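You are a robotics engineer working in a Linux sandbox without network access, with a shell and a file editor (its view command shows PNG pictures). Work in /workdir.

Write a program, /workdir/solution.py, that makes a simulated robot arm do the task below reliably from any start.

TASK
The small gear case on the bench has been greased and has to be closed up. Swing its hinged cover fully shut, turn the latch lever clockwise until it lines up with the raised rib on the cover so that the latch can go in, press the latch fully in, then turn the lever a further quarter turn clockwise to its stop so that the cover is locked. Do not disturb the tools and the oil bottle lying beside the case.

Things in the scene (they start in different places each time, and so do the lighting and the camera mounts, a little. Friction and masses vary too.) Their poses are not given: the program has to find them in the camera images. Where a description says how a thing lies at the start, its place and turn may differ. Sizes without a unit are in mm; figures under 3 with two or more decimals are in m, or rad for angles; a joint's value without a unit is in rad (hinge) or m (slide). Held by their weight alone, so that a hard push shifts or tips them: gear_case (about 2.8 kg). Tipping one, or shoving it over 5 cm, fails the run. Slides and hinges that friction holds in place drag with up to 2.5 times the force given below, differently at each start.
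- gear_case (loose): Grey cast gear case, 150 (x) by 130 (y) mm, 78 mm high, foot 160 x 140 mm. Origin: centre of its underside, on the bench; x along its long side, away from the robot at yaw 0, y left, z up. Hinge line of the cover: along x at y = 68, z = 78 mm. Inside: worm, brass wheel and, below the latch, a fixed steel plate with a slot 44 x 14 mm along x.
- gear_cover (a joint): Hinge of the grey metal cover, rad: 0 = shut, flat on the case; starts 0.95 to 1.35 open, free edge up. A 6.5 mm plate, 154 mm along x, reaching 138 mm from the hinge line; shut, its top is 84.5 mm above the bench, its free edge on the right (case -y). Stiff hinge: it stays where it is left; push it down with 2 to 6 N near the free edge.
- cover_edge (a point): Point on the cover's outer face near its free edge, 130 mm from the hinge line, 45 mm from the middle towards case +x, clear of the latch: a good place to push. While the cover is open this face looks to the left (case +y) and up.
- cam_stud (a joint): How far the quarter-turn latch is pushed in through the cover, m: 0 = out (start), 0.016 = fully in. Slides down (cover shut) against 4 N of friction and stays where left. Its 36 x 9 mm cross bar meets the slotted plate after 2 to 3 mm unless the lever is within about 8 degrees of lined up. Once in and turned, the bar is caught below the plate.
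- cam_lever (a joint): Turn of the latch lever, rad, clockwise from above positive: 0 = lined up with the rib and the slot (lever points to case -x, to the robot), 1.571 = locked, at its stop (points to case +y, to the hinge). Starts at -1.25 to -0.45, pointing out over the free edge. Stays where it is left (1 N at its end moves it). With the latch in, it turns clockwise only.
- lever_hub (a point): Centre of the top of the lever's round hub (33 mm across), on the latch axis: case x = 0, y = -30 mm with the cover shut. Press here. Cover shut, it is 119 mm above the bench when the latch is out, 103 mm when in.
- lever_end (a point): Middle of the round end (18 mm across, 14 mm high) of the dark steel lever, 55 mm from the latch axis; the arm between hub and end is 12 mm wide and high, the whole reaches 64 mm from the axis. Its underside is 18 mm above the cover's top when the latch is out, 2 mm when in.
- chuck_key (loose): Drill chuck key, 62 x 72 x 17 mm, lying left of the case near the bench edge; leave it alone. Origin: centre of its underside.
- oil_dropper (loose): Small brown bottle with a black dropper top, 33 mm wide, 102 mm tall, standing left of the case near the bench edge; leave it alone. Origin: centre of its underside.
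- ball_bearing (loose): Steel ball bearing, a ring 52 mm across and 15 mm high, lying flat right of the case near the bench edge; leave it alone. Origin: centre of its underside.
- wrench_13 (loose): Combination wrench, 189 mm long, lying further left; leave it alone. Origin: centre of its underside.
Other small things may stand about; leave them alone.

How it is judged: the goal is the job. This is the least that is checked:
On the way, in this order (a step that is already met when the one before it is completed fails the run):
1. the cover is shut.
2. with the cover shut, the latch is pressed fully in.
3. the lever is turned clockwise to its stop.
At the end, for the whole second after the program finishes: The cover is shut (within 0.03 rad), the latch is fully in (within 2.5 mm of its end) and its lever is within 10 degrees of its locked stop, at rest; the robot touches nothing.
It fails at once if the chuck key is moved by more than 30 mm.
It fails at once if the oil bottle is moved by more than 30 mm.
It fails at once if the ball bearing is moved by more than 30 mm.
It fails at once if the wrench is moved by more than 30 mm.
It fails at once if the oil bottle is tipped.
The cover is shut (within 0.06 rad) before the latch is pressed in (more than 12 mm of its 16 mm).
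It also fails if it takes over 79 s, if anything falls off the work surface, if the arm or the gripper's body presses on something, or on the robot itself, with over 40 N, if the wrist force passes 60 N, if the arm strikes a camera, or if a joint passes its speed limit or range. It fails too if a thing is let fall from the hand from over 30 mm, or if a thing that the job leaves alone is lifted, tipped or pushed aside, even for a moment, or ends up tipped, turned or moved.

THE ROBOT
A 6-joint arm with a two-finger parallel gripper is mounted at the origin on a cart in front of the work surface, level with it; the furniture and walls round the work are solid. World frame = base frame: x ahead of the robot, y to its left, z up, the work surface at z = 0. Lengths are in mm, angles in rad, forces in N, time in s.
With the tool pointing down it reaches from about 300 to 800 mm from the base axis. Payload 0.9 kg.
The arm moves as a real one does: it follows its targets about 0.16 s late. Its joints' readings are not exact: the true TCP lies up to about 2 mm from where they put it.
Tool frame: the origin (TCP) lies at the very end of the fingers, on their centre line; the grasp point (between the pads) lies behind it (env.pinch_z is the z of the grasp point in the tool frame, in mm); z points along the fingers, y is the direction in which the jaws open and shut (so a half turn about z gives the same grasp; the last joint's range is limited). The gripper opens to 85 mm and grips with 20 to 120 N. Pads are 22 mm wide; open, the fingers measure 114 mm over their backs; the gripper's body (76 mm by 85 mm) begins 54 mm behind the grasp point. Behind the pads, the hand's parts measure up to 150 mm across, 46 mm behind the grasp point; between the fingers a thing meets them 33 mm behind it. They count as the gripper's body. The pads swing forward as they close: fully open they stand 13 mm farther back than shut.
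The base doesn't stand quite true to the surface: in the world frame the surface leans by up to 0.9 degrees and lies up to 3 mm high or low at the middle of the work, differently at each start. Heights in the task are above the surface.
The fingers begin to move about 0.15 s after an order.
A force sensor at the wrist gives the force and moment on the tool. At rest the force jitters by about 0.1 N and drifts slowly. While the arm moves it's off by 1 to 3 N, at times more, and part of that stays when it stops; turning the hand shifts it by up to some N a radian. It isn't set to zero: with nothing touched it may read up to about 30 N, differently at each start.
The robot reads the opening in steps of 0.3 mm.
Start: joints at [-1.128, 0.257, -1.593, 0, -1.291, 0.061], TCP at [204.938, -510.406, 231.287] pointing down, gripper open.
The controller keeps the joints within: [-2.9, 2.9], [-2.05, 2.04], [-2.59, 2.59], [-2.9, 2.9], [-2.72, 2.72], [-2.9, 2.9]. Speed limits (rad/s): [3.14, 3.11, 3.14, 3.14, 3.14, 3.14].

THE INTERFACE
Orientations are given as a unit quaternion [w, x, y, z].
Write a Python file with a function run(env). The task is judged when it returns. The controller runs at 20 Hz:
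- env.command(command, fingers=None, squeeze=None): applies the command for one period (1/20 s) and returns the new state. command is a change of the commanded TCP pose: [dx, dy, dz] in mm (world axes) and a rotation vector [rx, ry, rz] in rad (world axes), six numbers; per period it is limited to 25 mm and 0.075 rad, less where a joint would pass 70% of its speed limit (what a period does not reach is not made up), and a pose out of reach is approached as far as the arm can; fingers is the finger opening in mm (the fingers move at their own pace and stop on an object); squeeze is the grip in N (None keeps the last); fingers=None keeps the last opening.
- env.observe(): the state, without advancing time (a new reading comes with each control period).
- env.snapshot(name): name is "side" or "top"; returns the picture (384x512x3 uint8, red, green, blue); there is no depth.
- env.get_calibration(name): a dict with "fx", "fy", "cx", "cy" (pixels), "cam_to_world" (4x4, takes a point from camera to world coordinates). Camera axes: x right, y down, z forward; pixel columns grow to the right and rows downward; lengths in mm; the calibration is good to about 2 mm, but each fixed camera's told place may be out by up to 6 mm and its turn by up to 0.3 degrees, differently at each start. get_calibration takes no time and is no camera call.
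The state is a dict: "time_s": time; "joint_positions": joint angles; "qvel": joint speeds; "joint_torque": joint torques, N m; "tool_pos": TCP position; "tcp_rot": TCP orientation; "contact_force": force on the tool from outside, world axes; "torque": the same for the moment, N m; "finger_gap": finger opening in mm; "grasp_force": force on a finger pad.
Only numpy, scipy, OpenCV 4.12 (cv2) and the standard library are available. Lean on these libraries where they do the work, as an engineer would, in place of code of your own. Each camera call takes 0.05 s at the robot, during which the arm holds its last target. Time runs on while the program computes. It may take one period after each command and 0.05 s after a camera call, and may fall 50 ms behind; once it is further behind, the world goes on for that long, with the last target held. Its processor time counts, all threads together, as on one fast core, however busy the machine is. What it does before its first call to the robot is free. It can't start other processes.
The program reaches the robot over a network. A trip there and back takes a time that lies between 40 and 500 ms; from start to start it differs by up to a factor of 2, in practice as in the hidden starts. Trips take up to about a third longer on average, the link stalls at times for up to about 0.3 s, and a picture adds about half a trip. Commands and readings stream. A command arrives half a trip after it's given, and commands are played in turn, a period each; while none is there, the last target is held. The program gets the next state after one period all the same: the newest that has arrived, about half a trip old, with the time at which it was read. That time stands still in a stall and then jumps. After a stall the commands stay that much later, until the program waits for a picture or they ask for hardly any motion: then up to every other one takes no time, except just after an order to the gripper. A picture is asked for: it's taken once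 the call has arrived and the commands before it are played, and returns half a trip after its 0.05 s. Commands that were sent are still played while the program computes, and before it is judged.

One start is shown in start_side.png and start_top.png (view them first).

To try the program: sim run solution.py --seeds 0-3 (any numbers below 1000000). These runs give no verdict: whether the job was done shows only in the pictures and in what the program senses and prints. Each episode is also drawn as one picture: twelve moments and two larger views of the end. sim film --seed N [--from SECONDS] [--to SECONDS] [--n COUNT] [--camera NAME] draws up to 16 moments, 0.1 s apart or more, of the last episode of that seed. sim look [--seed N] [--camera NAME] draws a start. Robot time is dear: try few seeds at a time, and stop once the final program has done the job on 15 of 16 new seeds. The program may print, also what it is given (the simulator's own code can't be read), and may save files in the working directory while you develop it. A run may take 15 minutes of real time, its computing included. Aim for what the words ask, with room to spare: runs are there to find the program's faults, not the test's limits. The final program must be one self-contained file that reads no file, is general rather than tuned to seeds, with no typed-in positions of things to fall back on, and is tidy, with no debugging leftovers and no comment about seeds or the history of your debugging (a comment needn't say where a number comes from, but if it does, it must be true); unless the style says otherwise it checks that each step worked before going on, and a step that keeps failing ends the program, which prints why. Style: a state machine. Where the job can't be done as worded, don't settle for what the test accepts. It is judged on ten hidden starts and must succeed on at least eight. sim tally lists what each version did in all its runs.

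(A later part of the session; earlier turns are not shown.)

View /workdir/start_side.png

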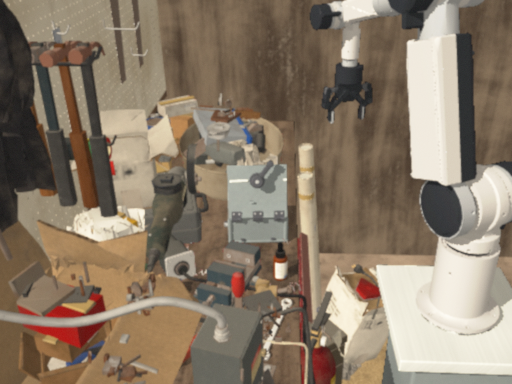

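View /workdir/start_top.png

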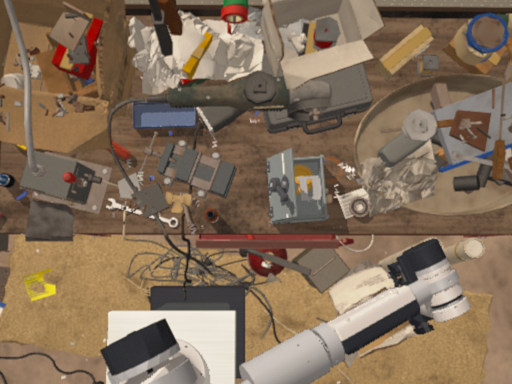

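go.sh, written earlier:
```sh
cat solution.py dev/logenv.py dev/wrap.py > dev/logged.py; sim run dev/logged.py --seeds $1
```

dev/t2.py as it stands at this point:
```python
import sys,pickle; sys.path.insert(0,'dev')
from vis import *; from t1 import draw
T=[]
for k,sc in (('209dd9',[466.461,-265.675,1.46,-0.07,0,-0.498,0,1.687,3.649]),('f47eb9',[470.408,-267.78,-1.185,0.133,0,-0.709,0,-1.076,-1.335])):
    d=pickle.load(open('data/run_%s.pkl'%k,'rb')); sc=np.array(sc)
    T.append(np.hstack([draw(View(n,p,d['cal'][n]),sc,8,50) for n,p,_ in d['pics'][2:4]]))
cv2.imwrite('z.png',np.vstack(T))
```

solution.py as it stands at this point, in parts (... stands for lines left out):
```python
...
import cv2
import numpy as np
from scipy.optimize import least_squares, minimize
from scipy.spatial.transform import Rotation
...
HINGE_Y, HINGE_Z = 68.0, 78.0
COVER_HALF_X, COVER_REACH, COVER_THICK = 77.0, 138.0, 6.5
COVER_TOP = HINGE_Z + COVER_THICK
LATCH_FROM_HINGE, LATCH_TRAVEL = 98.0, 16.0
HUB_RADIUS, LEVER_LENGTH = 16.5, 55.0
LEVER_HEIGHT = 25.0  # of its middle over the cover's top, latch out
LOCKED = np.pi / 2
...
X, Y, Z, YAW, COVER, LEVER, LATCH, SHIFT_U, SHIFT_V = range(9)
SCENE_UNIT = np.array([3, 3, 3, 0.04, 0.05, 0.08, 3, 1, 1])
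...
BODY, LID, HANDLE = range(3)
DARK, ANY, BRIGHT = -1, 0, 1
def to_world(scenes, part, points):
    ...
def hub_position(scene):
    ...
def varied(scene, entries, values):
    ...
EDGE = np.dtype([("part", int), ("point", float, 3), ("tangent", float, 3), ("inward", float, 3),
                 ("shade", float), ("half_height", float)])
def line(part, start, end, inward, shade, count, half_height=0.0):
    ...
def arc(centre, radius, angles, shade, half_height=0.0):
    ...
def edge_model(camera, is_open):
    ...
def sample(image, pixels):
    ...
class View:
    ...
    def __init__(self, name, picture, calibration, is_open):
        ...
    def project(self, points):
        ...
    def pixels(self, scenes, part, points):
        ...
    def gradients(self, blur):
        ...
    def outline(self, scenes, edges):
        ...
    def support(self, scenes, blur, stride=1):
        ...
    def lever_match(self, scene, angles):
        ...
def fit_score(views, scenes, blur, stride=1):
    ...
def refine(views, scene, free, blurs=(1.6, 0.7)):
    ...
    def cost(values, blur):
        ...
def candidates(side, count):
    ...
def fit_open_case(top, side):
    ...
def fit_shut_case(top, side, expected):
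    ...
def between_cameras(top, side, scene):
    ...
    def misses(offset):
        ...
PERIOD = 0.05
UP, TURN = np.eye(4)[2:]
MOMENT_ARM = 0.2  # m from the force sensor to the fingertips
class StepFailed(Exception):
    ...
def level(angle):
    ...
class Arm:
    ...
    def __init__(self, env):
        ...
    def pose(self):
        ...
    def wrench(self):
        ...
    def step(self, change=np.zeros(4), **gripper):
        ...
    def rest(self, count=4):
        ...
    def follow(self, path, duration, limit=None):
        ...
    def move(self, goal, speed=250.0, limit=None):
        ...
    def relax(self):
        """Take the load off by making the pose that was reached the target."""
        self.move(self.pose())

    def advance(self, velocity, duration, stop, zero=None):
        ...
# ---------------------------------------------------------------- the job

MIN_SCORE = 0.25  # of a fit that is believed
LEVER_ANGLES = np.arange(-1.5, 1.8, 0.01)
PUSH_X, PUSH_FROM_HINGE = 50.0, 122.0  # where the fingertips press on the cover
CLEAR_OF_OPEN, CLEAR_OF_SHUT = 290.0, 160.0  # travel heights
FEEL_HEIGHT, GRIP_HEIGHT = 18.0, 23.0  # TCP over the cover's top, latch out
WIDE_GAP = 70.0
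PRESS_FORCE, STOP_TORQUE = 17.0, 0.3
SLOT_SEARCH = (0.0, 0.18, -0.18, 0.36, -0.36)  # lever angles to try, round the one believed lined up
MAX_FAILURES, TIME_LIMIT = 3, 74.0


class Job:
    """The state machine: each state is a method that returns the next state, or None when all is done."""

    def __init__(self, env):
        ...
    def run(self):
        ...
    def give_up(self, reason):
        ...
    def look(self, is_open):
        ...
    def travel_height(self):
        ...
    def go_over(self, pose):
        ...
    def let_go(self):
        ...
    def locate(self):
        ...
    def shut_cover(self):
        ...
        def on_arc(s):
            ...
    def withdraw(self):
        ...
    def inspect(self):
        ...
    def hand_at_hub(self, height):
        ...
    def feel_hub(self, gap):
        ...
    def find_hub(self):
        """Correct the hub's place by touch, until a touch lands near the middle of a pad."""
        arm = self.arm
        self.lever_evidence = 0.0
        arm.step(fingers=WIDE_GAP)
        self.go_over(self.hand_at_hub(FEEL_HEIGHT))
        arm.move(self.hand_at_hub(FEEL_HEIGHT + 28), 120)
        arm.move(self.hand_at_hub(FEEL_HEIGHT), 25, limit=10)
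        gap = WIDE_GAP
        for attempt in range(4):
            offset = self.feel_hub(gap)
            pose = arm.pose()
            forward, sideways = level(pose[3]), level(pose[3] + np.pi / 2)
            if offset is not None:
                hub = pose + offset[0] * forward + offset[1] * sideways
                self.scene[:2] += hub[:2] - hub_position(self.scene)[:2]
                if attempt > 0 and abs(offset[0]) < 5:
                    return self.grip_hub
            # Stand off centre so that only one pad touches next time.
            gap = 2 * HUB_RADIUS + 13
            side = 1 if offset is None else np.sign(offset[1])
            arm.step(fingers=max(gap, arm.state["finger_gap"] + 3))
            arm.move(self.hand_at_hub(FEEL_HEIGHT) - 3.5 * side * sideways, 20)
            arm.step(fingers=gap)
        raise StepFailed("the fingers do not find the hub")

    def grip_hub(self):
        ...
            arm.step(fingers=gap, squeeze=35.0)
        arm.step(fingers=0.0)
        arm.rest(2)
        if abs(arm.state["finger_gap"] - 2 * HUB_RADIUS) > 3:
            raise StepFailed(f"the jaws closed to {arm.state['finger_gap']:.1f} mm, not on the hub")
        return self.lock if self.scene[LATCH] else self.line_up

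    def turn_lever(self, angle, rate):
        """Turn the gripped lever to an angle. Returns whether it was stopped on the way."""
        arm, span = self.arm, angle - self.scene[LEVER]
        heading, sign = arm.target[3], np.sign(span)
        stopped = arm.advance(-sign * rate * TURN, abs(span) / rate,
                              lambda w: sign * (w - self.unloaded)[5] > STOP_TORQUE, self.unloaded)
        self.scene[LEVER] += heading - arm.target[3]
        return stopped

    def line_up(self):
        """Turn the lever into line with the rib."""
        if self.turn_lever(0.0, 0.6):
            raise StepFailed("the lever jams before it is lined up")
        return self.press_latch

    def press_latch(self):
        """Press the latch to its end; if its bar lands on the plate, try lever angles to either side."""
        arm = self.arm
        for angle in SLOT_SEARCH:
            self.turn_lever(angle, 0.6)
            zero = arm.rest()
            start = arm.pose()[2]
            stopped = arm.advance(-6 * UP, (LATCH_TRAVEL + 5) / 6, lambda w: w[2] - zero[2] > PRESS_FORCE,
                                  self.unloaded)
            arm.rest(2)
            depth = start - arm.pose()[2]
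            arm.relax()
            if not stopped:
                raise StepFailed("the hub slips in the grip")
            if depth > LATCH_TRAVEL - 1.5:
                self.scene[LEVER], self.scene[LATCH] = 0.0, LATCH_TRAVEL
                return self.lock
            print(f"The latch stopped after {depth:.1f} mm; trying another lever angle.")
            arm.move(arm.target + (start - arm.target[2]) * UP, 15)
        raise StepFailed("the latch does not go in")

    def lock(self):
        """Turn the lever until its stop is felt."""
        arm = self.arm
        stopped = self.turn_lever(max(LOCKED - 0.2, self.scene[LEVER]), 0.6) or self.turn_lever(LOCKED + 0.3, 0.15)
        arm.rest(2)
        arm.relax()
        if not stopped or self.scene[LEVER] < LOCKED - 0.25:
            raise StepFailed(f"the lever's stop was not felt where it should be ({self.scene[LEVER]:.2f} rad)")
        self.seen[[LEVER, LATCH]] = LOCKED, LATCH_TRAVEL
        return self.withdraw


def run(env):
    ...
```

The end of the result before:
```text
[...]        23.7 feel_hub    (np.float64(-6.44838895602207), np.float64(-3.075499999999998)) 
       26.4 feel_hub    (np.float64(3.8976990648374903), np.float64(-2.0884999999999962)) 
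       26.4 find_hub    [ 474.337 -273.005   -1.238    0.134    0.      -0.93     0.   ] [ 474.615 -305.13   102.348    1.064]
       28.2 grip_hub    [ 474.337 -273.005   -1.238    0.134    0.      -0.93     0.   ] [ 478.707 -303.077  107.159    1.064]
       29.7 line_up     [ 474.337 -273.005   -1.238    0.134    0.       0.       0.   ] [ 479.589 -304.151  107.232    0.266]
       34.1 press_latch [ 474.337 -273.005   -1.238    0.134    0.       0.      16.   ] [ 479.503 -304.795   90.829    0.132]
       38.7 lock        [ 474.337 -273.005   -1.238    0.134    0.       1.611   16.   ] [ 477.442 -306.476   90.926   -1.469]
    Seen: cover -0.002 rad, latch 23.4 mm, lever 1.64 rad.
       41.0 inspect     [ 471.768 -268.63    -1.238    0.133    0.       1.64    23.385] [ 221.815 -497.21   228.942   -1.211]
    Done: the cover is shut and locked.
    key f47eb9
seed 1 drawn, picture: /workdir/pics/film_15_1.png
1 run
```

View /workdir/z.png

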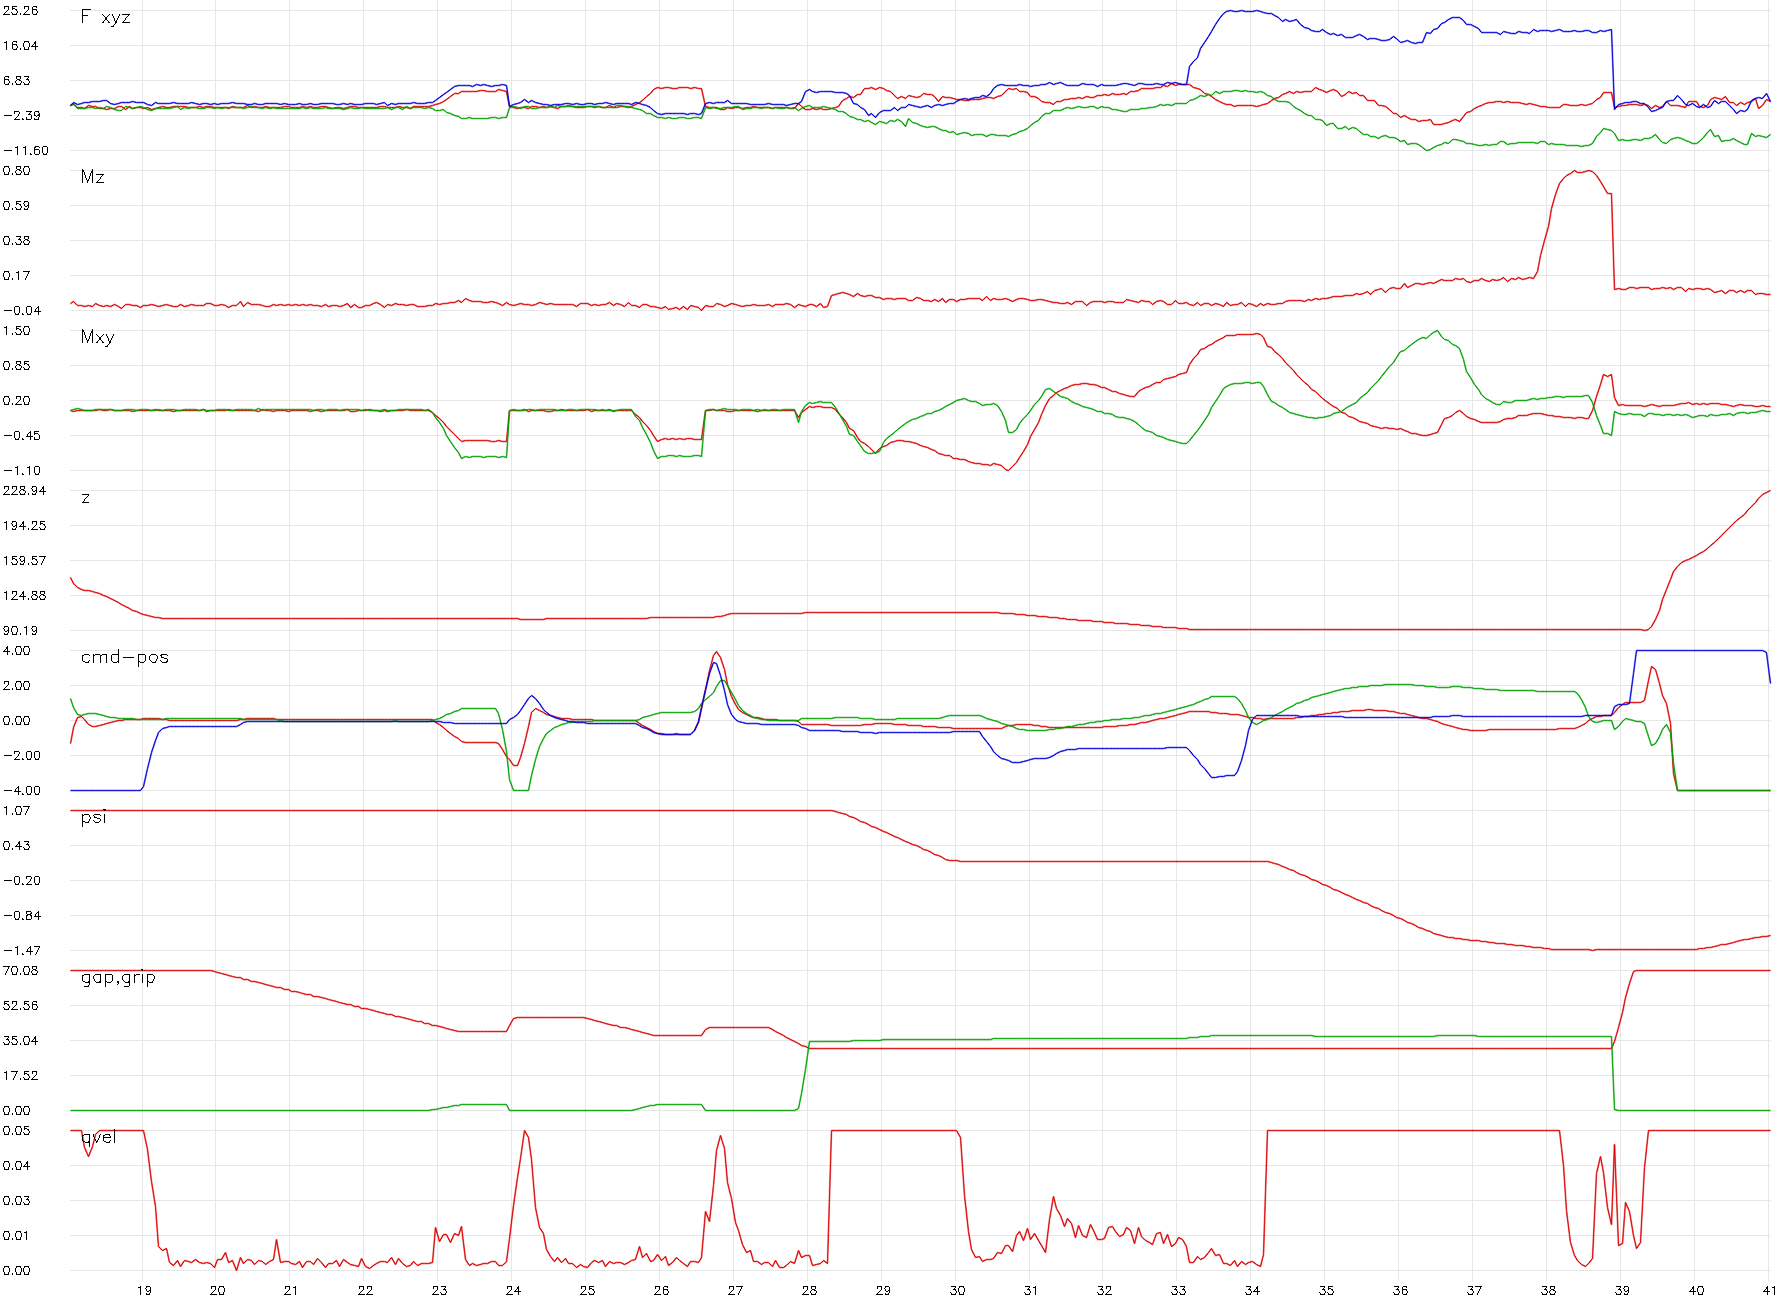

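```bash
cd /workdir; python3 - <<'E'
s=open('solution.py').read()
def rep(a,b):
    global s
    assert s.count(a)==1,a
    s=s.replace(a,b)
rep('''        gap = WIDE_GAP
        for attempt in range(4):
''','''        gap, touches = WIDE_GAP, []
        for _ in range(5):
''')
rep('''                self.scene[:2] += hub[:2] - hub_position(self.scene)[:2]
                if attempt > 0 and abs(offset[0]) < 5:
                    return self.grip_hub
''','''                if abs(offset[0]) < PAD_MIDDLE:
                    touches.append(hub)
                    hub = np.mean(touches, axis=0)
                self.scene[:2] += hub[:2] - hub_position(self.scene)[:2]
                if len(touches) == 2:
                    return self.grip_hub
''')
rep('until a touch lands near the middle of a pad.','from two touches that land clear of the pad\'s edges.')
rep('''WIDE_GAP = 70.0
PRESS_FORCE, STOP_TORQUE = 17.0, 0.3
''','''WIDE_GAP = 70.0
PAD_MIDDLE = 8.5  # half the width of the part of a pad on which a touch is trusted
PRESS_FORCE = 17.0
''')
rep('''    def turn_lever(self, angle, rate):
        """Turn the gripped lever to an angle. Returns whether it was stopped on the way."""
        arm, span = self.arm, angle - self.scene[LEVER]
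        heading, sign = arm.target[3], np.sign(span)
        stopped = arm.advance(-sign * rate * TURN, abs(span) / rate,
                              lambda w: sign * (w - self.unloaded)[5] > STOP_TORQUE, self.unloaded)
''','''    def turn_lever(self, angle, rate=0.6, torque=0.5):
        """Turn the gripped lever to an angle. Returns whether that much more torque stopped it on the way."""
        arm, span = self.arm, angle - self.scene[LEVER]
        heading, sign, zero = arm.target[3], np.sign(span), arm.wrench()
        stopped = arm.advance(-sign * rate * TURN, abs(span) / rate,
                              lambda w: sign * (w - zero)[5] > torque, self.unloaded)
''')
rep('turn_lever(0.0, 0.6)','turn_lever(0.0)'); rep('turn_lever(angle, 0.6)','turn_lever(angle)')
rep('''self.turn_lever(max(LOCKED - 0.2, self.scene[LEVER]), 0.6) or self.turn_lever(LOCKED + 0.3, 0.15)''','''(self.turn_lever(max(LOCKED - 0.2, self.scene[LEVER]))
                   or self.turn_lever(LOCKED + 0.3, rate=0.12, torque=0.25))''')
rep('"""Take the load off by making the pose that was reached the target."""','"""Stop pushing on: make the pose that was reached the target."""')
open('solution.py','w').write(s)
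E
sh dev/go.sh 8-11
cat > dev/t2.py <<'E'
import sys,pickle; sys.path.insert(0,'.')
from solution import *
np.set_printoptions(precision=3,suppress=True,linewidth=170)
def draw(v,pic,sc,k=5,h=45):
    at=v.outline(sc,v.edges)[0][0]; c=at.mean(0).round().astype(int)-h
    im=cv2.resize(pic[c[1]:c[1]+2*h,c[0]:c[0]+2*h,::-1],None,fx=k,fy=k,interpolation=cv2.INTER_CUBIC)
    for p in at: cv2.circle(im,tuple(((p-c+.5)*k-.5).round().astype(int)),1,(0,0,255),-1)
    return im
T=[]
for k in sys.argv[1:]:
    d=pickle.load(open('data/run_%s.pkl'%k,'rb')); P=d['pics']
    V=[View(n,p,d['cal'][n],i<2) for i,(n,p,_) in enumerate(P)]
    s0,q0=fit_open_case(*V[:2]); e=s0.copy(); e[COVER]=0
    s1,q1=fit_shut_case(*V[2:4],e); e=s1.copy(); e[[LEVER,LATCH]]=LOCKED,16
    s2,q2=fit_shut_case(*V[4:6],e)
    b=lambda v,s:LEVER_ANGLES[v.lever_match(s,LEVER_ANGLES).argmax()]
    print(k,s0,'%.2f %.2f'%(q0,b(V[1],s0)));print('      ',s1,'%.2f %.2f'%(q1,b(V[2],s1)));print('      ',s2,'%.2f %.2f'%(q2,b(V[4],s2)))
    T.append(np.hstack([draw(V[i],P[i][1],s) for i,s in((2,s1),(3,s1),(4,s2),(5,s2))]))
cv2.imwrite('z.png',np.vstack(T[:5]))
E
python3 dev/t2.py f47eb9 69944c f6c246 47caed 515f13
```

View /workdir/z.png

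```text
seed 8: ran (58.58 s, 1.73 s of it while the program computed)
  peaks (forces smoothed over 0.04 s; joint_speed as a share of its limit): {'wrist_N': 21.89, 'joint_speed': 0.34}
  printed:
        0.0 locate      [ 448.107 -288.326    0.       0.131    1.342   -0.947    0.   ] [ 204.824 -510.123  230.742   -1.189]
       12.9 shut_cover  [ 448.107 -288.326   -0.643    0.131    0.      -0.947    0.   ] [ 504.617 -334.768   83.857    0.131]
    Seen: cover 0.033 rad, latch -0.6 mm, lever -0.94 rad.
       14.9 inspect     [ 447.13  -289.392   -0.643    0.074    0.      -0.94     0.   ] [ 220.089 -500.215  226.658   -1.122]
       24.5 feel_hub    (np.float64(3.416574630359344), np.float64(0.7725000000000009)) 
       27.0 feel_hub    (np.float64(1.0665311899595487), np.float64(2.253)) 
       27.0 find_hub    [ 447.874 -285.613   -0.643    0.074    0.      -0.94     0.   ] [ 451.658 -317.262  102.369    1.014]
       28.8 grip_hub    [ 447.874 -285.613   -0.643    0.074    0.      -0.94     0.   ] [ 449.811 -315.52   107.693    1.014]
       30.4 line_up     [ 447.874 -285.613   -0.643    0.074    0.       0.       0.   ] [ 449.92  -315.658  107.735    0.175]
    press_latch failed: the hub slips in the grip
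    Seen: cover 0.029 rad, latch 16.0 mm, lever 0.00 rad.
       37.5 inspect     [ 447.197 -289.487   -0.643    0.075    0.       0.      16.   ] [ 217.533 -499.814  229.747   -1.121]
       45.5 feel_hub    (np.float64(0.10443646906210996), np.float64(2.581999999999997)) 
       47.8 feel_hub    (np.float64(-1.2632529036782725), np.float64(3.2399999999999984)) 
       47.8 find_hub    [ 446.759 -286.654   -0.643    0.075    0.       0.      16.   ] [ 449.895 -319.976   91.497    0.075]
       49.5 grip_hub    [ 446.759 -286.654   -0.643    0.075    0.       0.      16.   ] [ 449.209 -316.519   91.736    0.076]
       54.6 lock        [ 446.759 -286.654   -0.643    0.075    0.       1.629   16.   ] [ 449.329 -315.916   91.703   -1.552]
    Seen: cover 0.029 rad, latch 16.0 mm, lever 1.59 rad.
       56.9 inspect     [ 447.441 -289.873   -0.643    0.058    0.       1.59    16.001] [ 221.502 -497.559  229.037   -1.214]
    Done: the cover is shut and locked.
    key 69944c
seed 9: ran (62.47 s, 1.7 s of it while the program computed)
  peaks (forces smoothed over 0.04 s; joint_speed as a share of its limit): {'wrist_N': 18.67, 'joint_speed': 0.42}
  printed:
        0.0 locate      [ 471.189 -271.323    0.      -0.111    1.368   -0.843    0.   ] [ 204.822 -510.118  230.737   -1.189]
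       13.1 shut_cover  [ 471.189 -271.323   -1.002   -0.111    0.      -0.843    0.   ] [ 514.785 -329.971   83.498   -0.111]
    Seen: cover 0.022 rad, latch 0.9 mm, lever -0.87 rad.
       15.1 inspect     [ 471.664 -266.494   -1.002   -0.124    0.      -0.87     0.   ] [ 219.166 -499.849  226.697   -1.136]
       23.9 feel_hub    None 
       26.5 feel_hub    (np.float64(-9.730566667638906), np.float64(1.7594999999999992)) 
       29.1 feel_hub    (np.float64(0.5443426115359621), np.float64(3.2399999999999984)) 
       31.5 feel_hub    (np.float64(1.778390749641517), np.float64(2.910999999999998)) 
       31.5 find_hub    [ 465.365 -273.37    -1.002   -0.124    0.      -0.87     0.   ] [ 462.784 -306.098  102.217    0.746]
       33.2 grip_hub    [ 465.365 -273.37    -1.002   -0.124    0.      -0.87     0.   ] [ 461.379 -302.978  107.395    0.747]
       34.7 line_up     [ 465.365 -273.37    -1.002   -0.124    0.       0.       0.   ] [ 461.233 -302.788  107.409   -0.003]
    press_latch failed: the hub slips in the grip
    Seen: cover 0.022 rad, latch 16.1 mm, lever 0.04 rad.
       41.8 inspect     [ 471.581 -266.257   -1.002   -0.126    0.       0.04    16.   ] [ 219.732 -497.367  229.094   -1.124]
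       48.9 feel_hub    (np.float64(-6.085254172839126), np.float64(-6.2010000000000005)) 
       51.5 feel_hub    (np.float64(0.8343511724920069), np.float64(-2.253)) 
       51.5 find_hub    [ 465.101 -272.411   -1.002   -0.126    0.       0.04    16.   ] [ 461.417 -299.841   91.356   -0.167]
       53.2 grip_hub    [ 465.101 -272.411   -1.002   -0.126    0.       0.04    16.   ] [ 461.509 -302.584   91.348   -0.166]
       58.4 lock        [ 465.101 -272.411   -1.002   -0.126    0.       1.647   16.   ] [ 461.062 -302.675   91.164   -1.77 ]
    Seen: cover 0.026 rad, latch 16.7 mm, lever 1.55 rad.
       60.7 inspect     [ 471.801 -266.343   -1.002   -0.14     0.       1.55    16.717] [ 220.126 -498.039  229.482   -1.229]
    Done: the cover is shut and locked.
    key f6c246
seed 10: ran (58.52 s, 2.11 s of it while the program computed)
  peaks (forces smoothed over 0.04 s; joint_speed as a share of its limit): {'wrist_N': 19.99, 'joint_speed': 0.35}
  printed:
        0.0 locate      [ 464.439 -270.319    0.       0.049    1.166   -0.569    0.   ] [ 204.825 -510.123  230.744   -1.189]
       13.3 shut_cover  [ 464.439 -270.319   -0.052    0.049    0.      -0.569    0.   ] [ 518.936 -323.78    84.448    0.048]
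    Seen: cover 0.016 rad, latch -0.4 mm, lever -0.58 rad.
       15.4 inspect     [ 466.404 -269.655   -0.052    0.049    0.      -0.58     0.   ] [ 220.13  -499.827  227.308   -1.123]
       24.5 feel_hub    (np.float64(-4.974405597315269), np.float64(-1.2659999999999982)) 
       27.1 feel_hub    (np.float64(1.127020468751373), np.float64(-2.0884999999999962)) 
       27.1 find_hub    [ 464.087 -274.112   -0.052    0.049    0.      -0.58     0.   ] [ 463.537 -302.463  103.309    0.629]
       28.8 grip_hub    [ 464.087 -274.112   -0.052    0.049    0.      -0.58     0.   ] [ 465.474 -304.092  108.537    0.629]
       29.8 line_up     [ 464.087 -274.112   -0.052    0.049    0.       0.       0.   ] [ 465.484 -304.101  108.542    0.156]
    press_latch failed: the hub slips in the grip
    Seen: cover 0.005 rad, latch 15.9 mm, lever 0.05 rad.
       36.9 inspect     [ 465.898 -269.225   -0.052    0.043    0.       0.05    16.   ] [ 222.002 -495.904  228.424   -1.104]
       44.8 feel_hub    (np.float64(-0.8150045043162549), np.float64(-2.746500000000001)) 
       47.3 feel_hub    (np.float64(0.95550012235568), np.float64(-2.417499999999997)) 
       47.3 find_hub    [ 465.531 -273.242   -0.052    0.043    0.       0.05    16.   ] [ 466.251 -300.648   91.793   -0.008]
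       49.0 grip_hub    [ 465.531 -273.242   -0.052    0.043    0.       0.05    16.   ] [ 467.005 -303.533   92.27    -0.007]
       54.4 lock        [ 465.531 -273.242   -0.052    0.043    0.       1.665   16.   ] [ 464.781 -304.907   92.065   -1.619]
    Seen: cover 0.015 rad, latch 16.4 mm, lever 1.59 rad.
       56.7 inspect     [ 466.011 -268.511   -0.052    0.027    0.       1.59    16.36 ] [ 220.11  -498.197  229.436   -1.219]
    Done: the cover is shut and locked.
    key 47caed
seed 11: ran (63.01 s, 1.88 s of it while the program computed)
  peaks (forces smoothed over 0.04 s; joint_speed as a share of its limit): {'wrist_N': 16.37, 'joint_speed': 0.38}
  printed:
        0.0 locate      [ 480.678 -324.229    0.      -0.053    1.022   -1.151    0.   ] [ 204.823 -510.116  230.733   -1.189]
       12.4 shut_cover  [ 480.678 -324.229   -1.609   -0.053    0.      -1.151    0.   ] [ 527.904 -380.279   82.891   -0.053]
    Seen: cover 0.040 rad, latch -3.0 mm, lever -1.22 rad.
       14.4 inspect     [ 481.116 -320.277   -1.609   -0.056    0.      -1.22     0.   ] [ 223.377 -502.929  227.072   -1.124]
       23.5 feel_hub    None 
       26.0 feel_hub    (np.float64(-1.2346166099366715), np.float64(2.417499999999997)) 
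       28.4 feel_hub    (np.float64(2.552350944700267), np.float64(2.910999999999998)) 
       28.4 find_hub    [ 481.338 -320.594   -1.609   -0.056    0.      -1.22     0.   ] [ 482.012 -353.154  101.417    1.164]
       30.1 grip_hub    [ 481.338 -320.594   -1.609   -0.056    0.      -1.22     0.   ] [ 479.479 -350.968  106.775    1.163]
       32.2 line_up     [ 481.338 -320.594   -1.609   -0.056    0.       0.       0.   ] [ 479.608 -350.967  106.804    0.062]
    press_latch failed: the hub slips in the grip
    Seen: cover 0.040 rad, latch 21.3 mm, lever -0.05 rad.
       39.2 inspect     [ 482.222 -320.741   -1.609   -0.054    0.      -0.05    16.   ] [ 221.968 -499.392  225.677   -1.115]
       47.0 feel_hub    None 
       49.7 feel_hub    (np.float64(-0.2959377643659819), np.float64(1.4304999999999986)) 
       52.1 feel_hub    (np.float64(-1.75762297660938), np.float64(2.910999999999998)) 
       52.1 find_hub    [ 481.144 -322.673   -1.609   -0.054    0.      -0.05    16.   ] [ 480.481 -355.976   90.565   -0.004]
       53.8 grip_hub    [ 481.144 -322.673   -1.609   -0.054    0.      -0.05    16.   ] [ 479.759 -352.686   90.778   -0.004]
       58.9 lock        [ 481.144 -322.673   -1.609   -0.054    0.       1.617   16.   ] [ 479.394 -352.223   90.741   -1.67 ]
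    Seen: cover 0.042 rad, latch 15.5 mm, lever 1.63 rad.
       61.2 inspect     [ 483.188 -321.331   -1.609   -0.114    0.       1.63    15.526] [ 224.361 -498.871  225.526   -1.225]
    Done: the cover is shut and locked.
    key 515f13
seed 8 drawn, picture: /workdir/pics/film_19_8.png
seed 9 drawn, picture: /workdir/pics/film_19_9.png
seed 10 drawn, picture: /workdir/pics/film_19_10.png
seed 11 drawn, picture: /workdir/pics/film_19_11.png
4 run
f47eb9 [ 471.652 -270.034    0.       0.131    1.101   -0.954    0.      -0.938   -1.144] 0.45 -0.93
       [ 470.488 -267.448    0.       0.134    0.004   -0.676   -0.489   -1.101   -1.243] 0.48 -0.92
       [ 470.739 -267.488    0.       0.133   -0.002    1.561   23.385   -0.815   -1.379] 0.55 1.64
69944c [ 448.37  -286.293    0.       0.131    1.342   -0.947    0.       0.299   -2.531] 0.42 -0.96
       [ 447.752 -288.241    0.       0.074    0.033   -0.904   -0.589    0.572   -1.368] 0.52 -0.94
       [ 447.817 -288.254    0.       0.076    0.031    0.033   16.046    0.563   -1.407] 0.60 0.00
f6c246 [ 472.199 -274.324    0.      -0.111    1.368   -0.843    0.       0.577    3.692] 0.40 -0.88
       [ 472.575 -270.539    0.      -0.124    0.022   -0.725    0.908    0.367    4.754] 0.53 -0.87
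       [ 472.801 -270.609    0.      -0.127    0.022    0.06    16.022    0.66     4.997] 0.61 0.04
47caed [ 464.044 -271.51     0.       0.049    1.166   -0.569    0.      -0.463    1.432] 0.41 -0.57
       [ 465.944 -271.592    0.       0.049    0.016   -0.466   -0.416   -0.572    2.23 ] 0.48 -0.58
       [ 465.4   -271.203    0.       0.043    0.015    0.06    15.966   -0.555    2.396] 0.55 0.05
515f13 [ 472.889 -325.013    0.      -0.053    1.022   -1.151    0.      -7.079    0.188] 0.48 -1.19
       [ 473.019 -321.901    0.      -0.056    0.04    -1.042   -3.037   -7.133    1.334] 0.48 -1.23
       [ 473.827 -322.367    0.      -0.054    0.036    0.      16.077   -7.212    1.325] 0.53 -0.04
```

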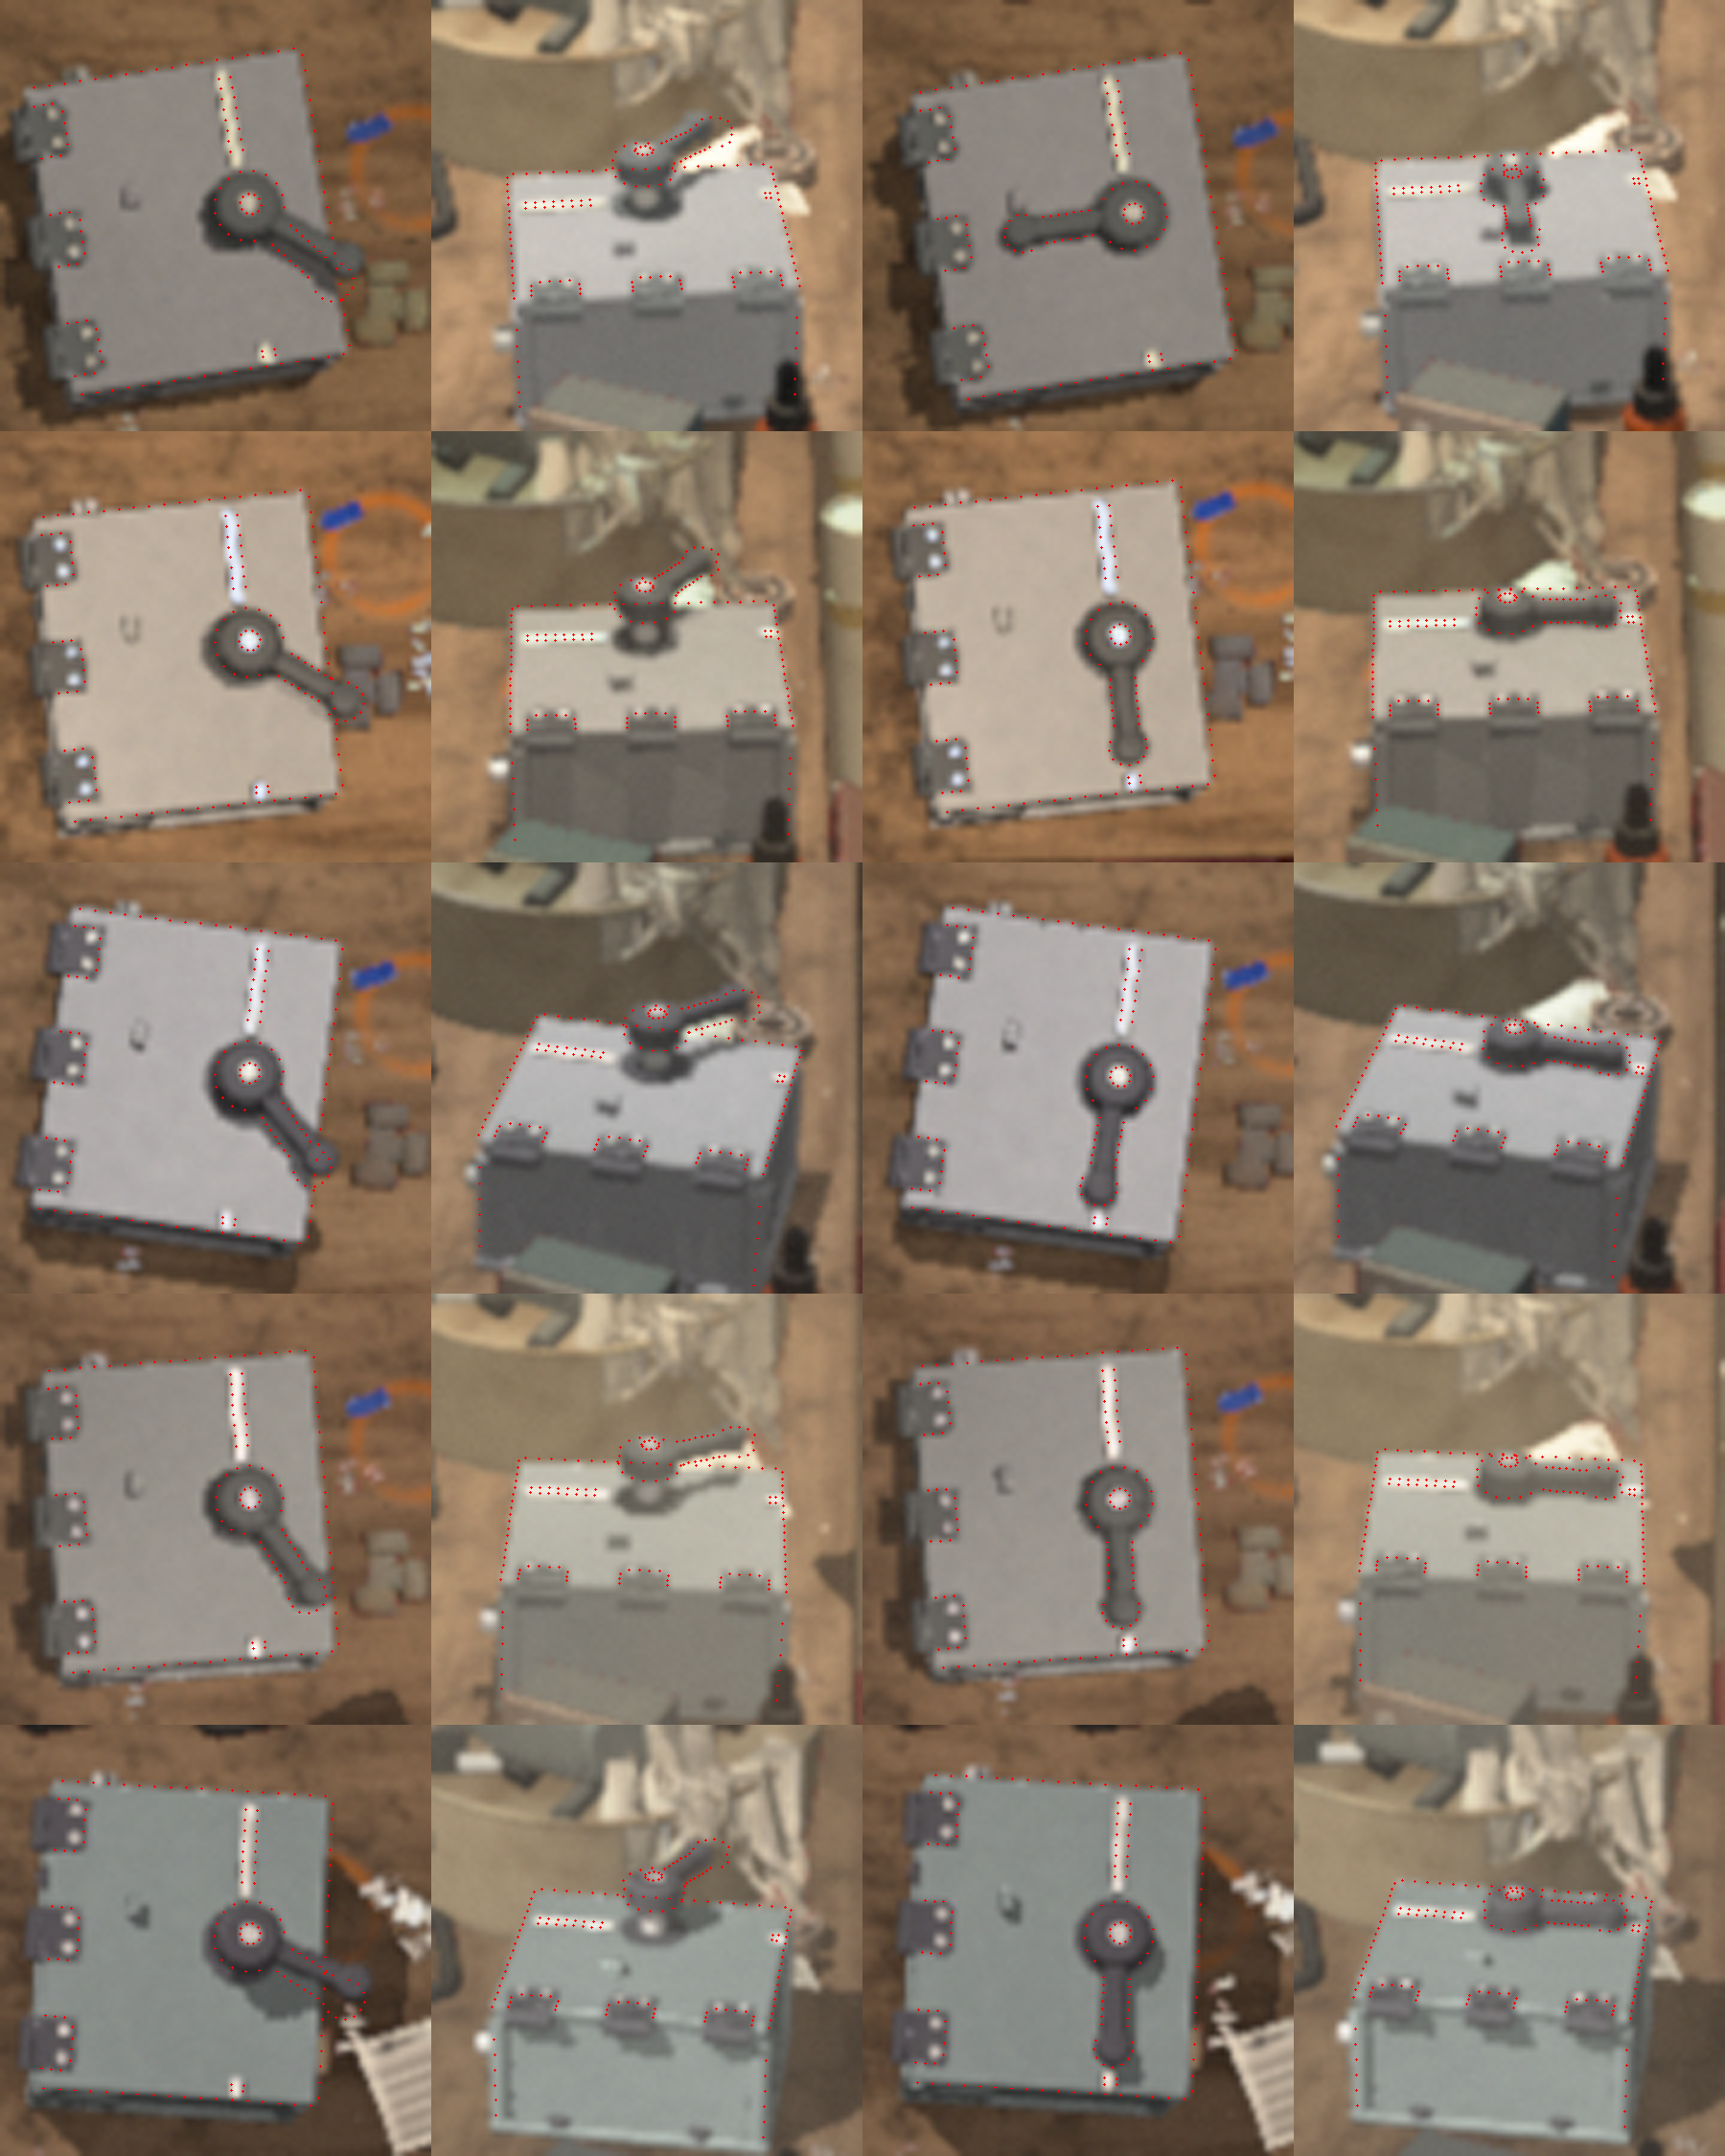

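```bash
cd /workdir; python3 dev/plot.py 69944c 4 38; cp z.png z2.png; python3 dev/plot.py 515f13 28 61
```

View /workdir/z2.png

View /workdir/z.png

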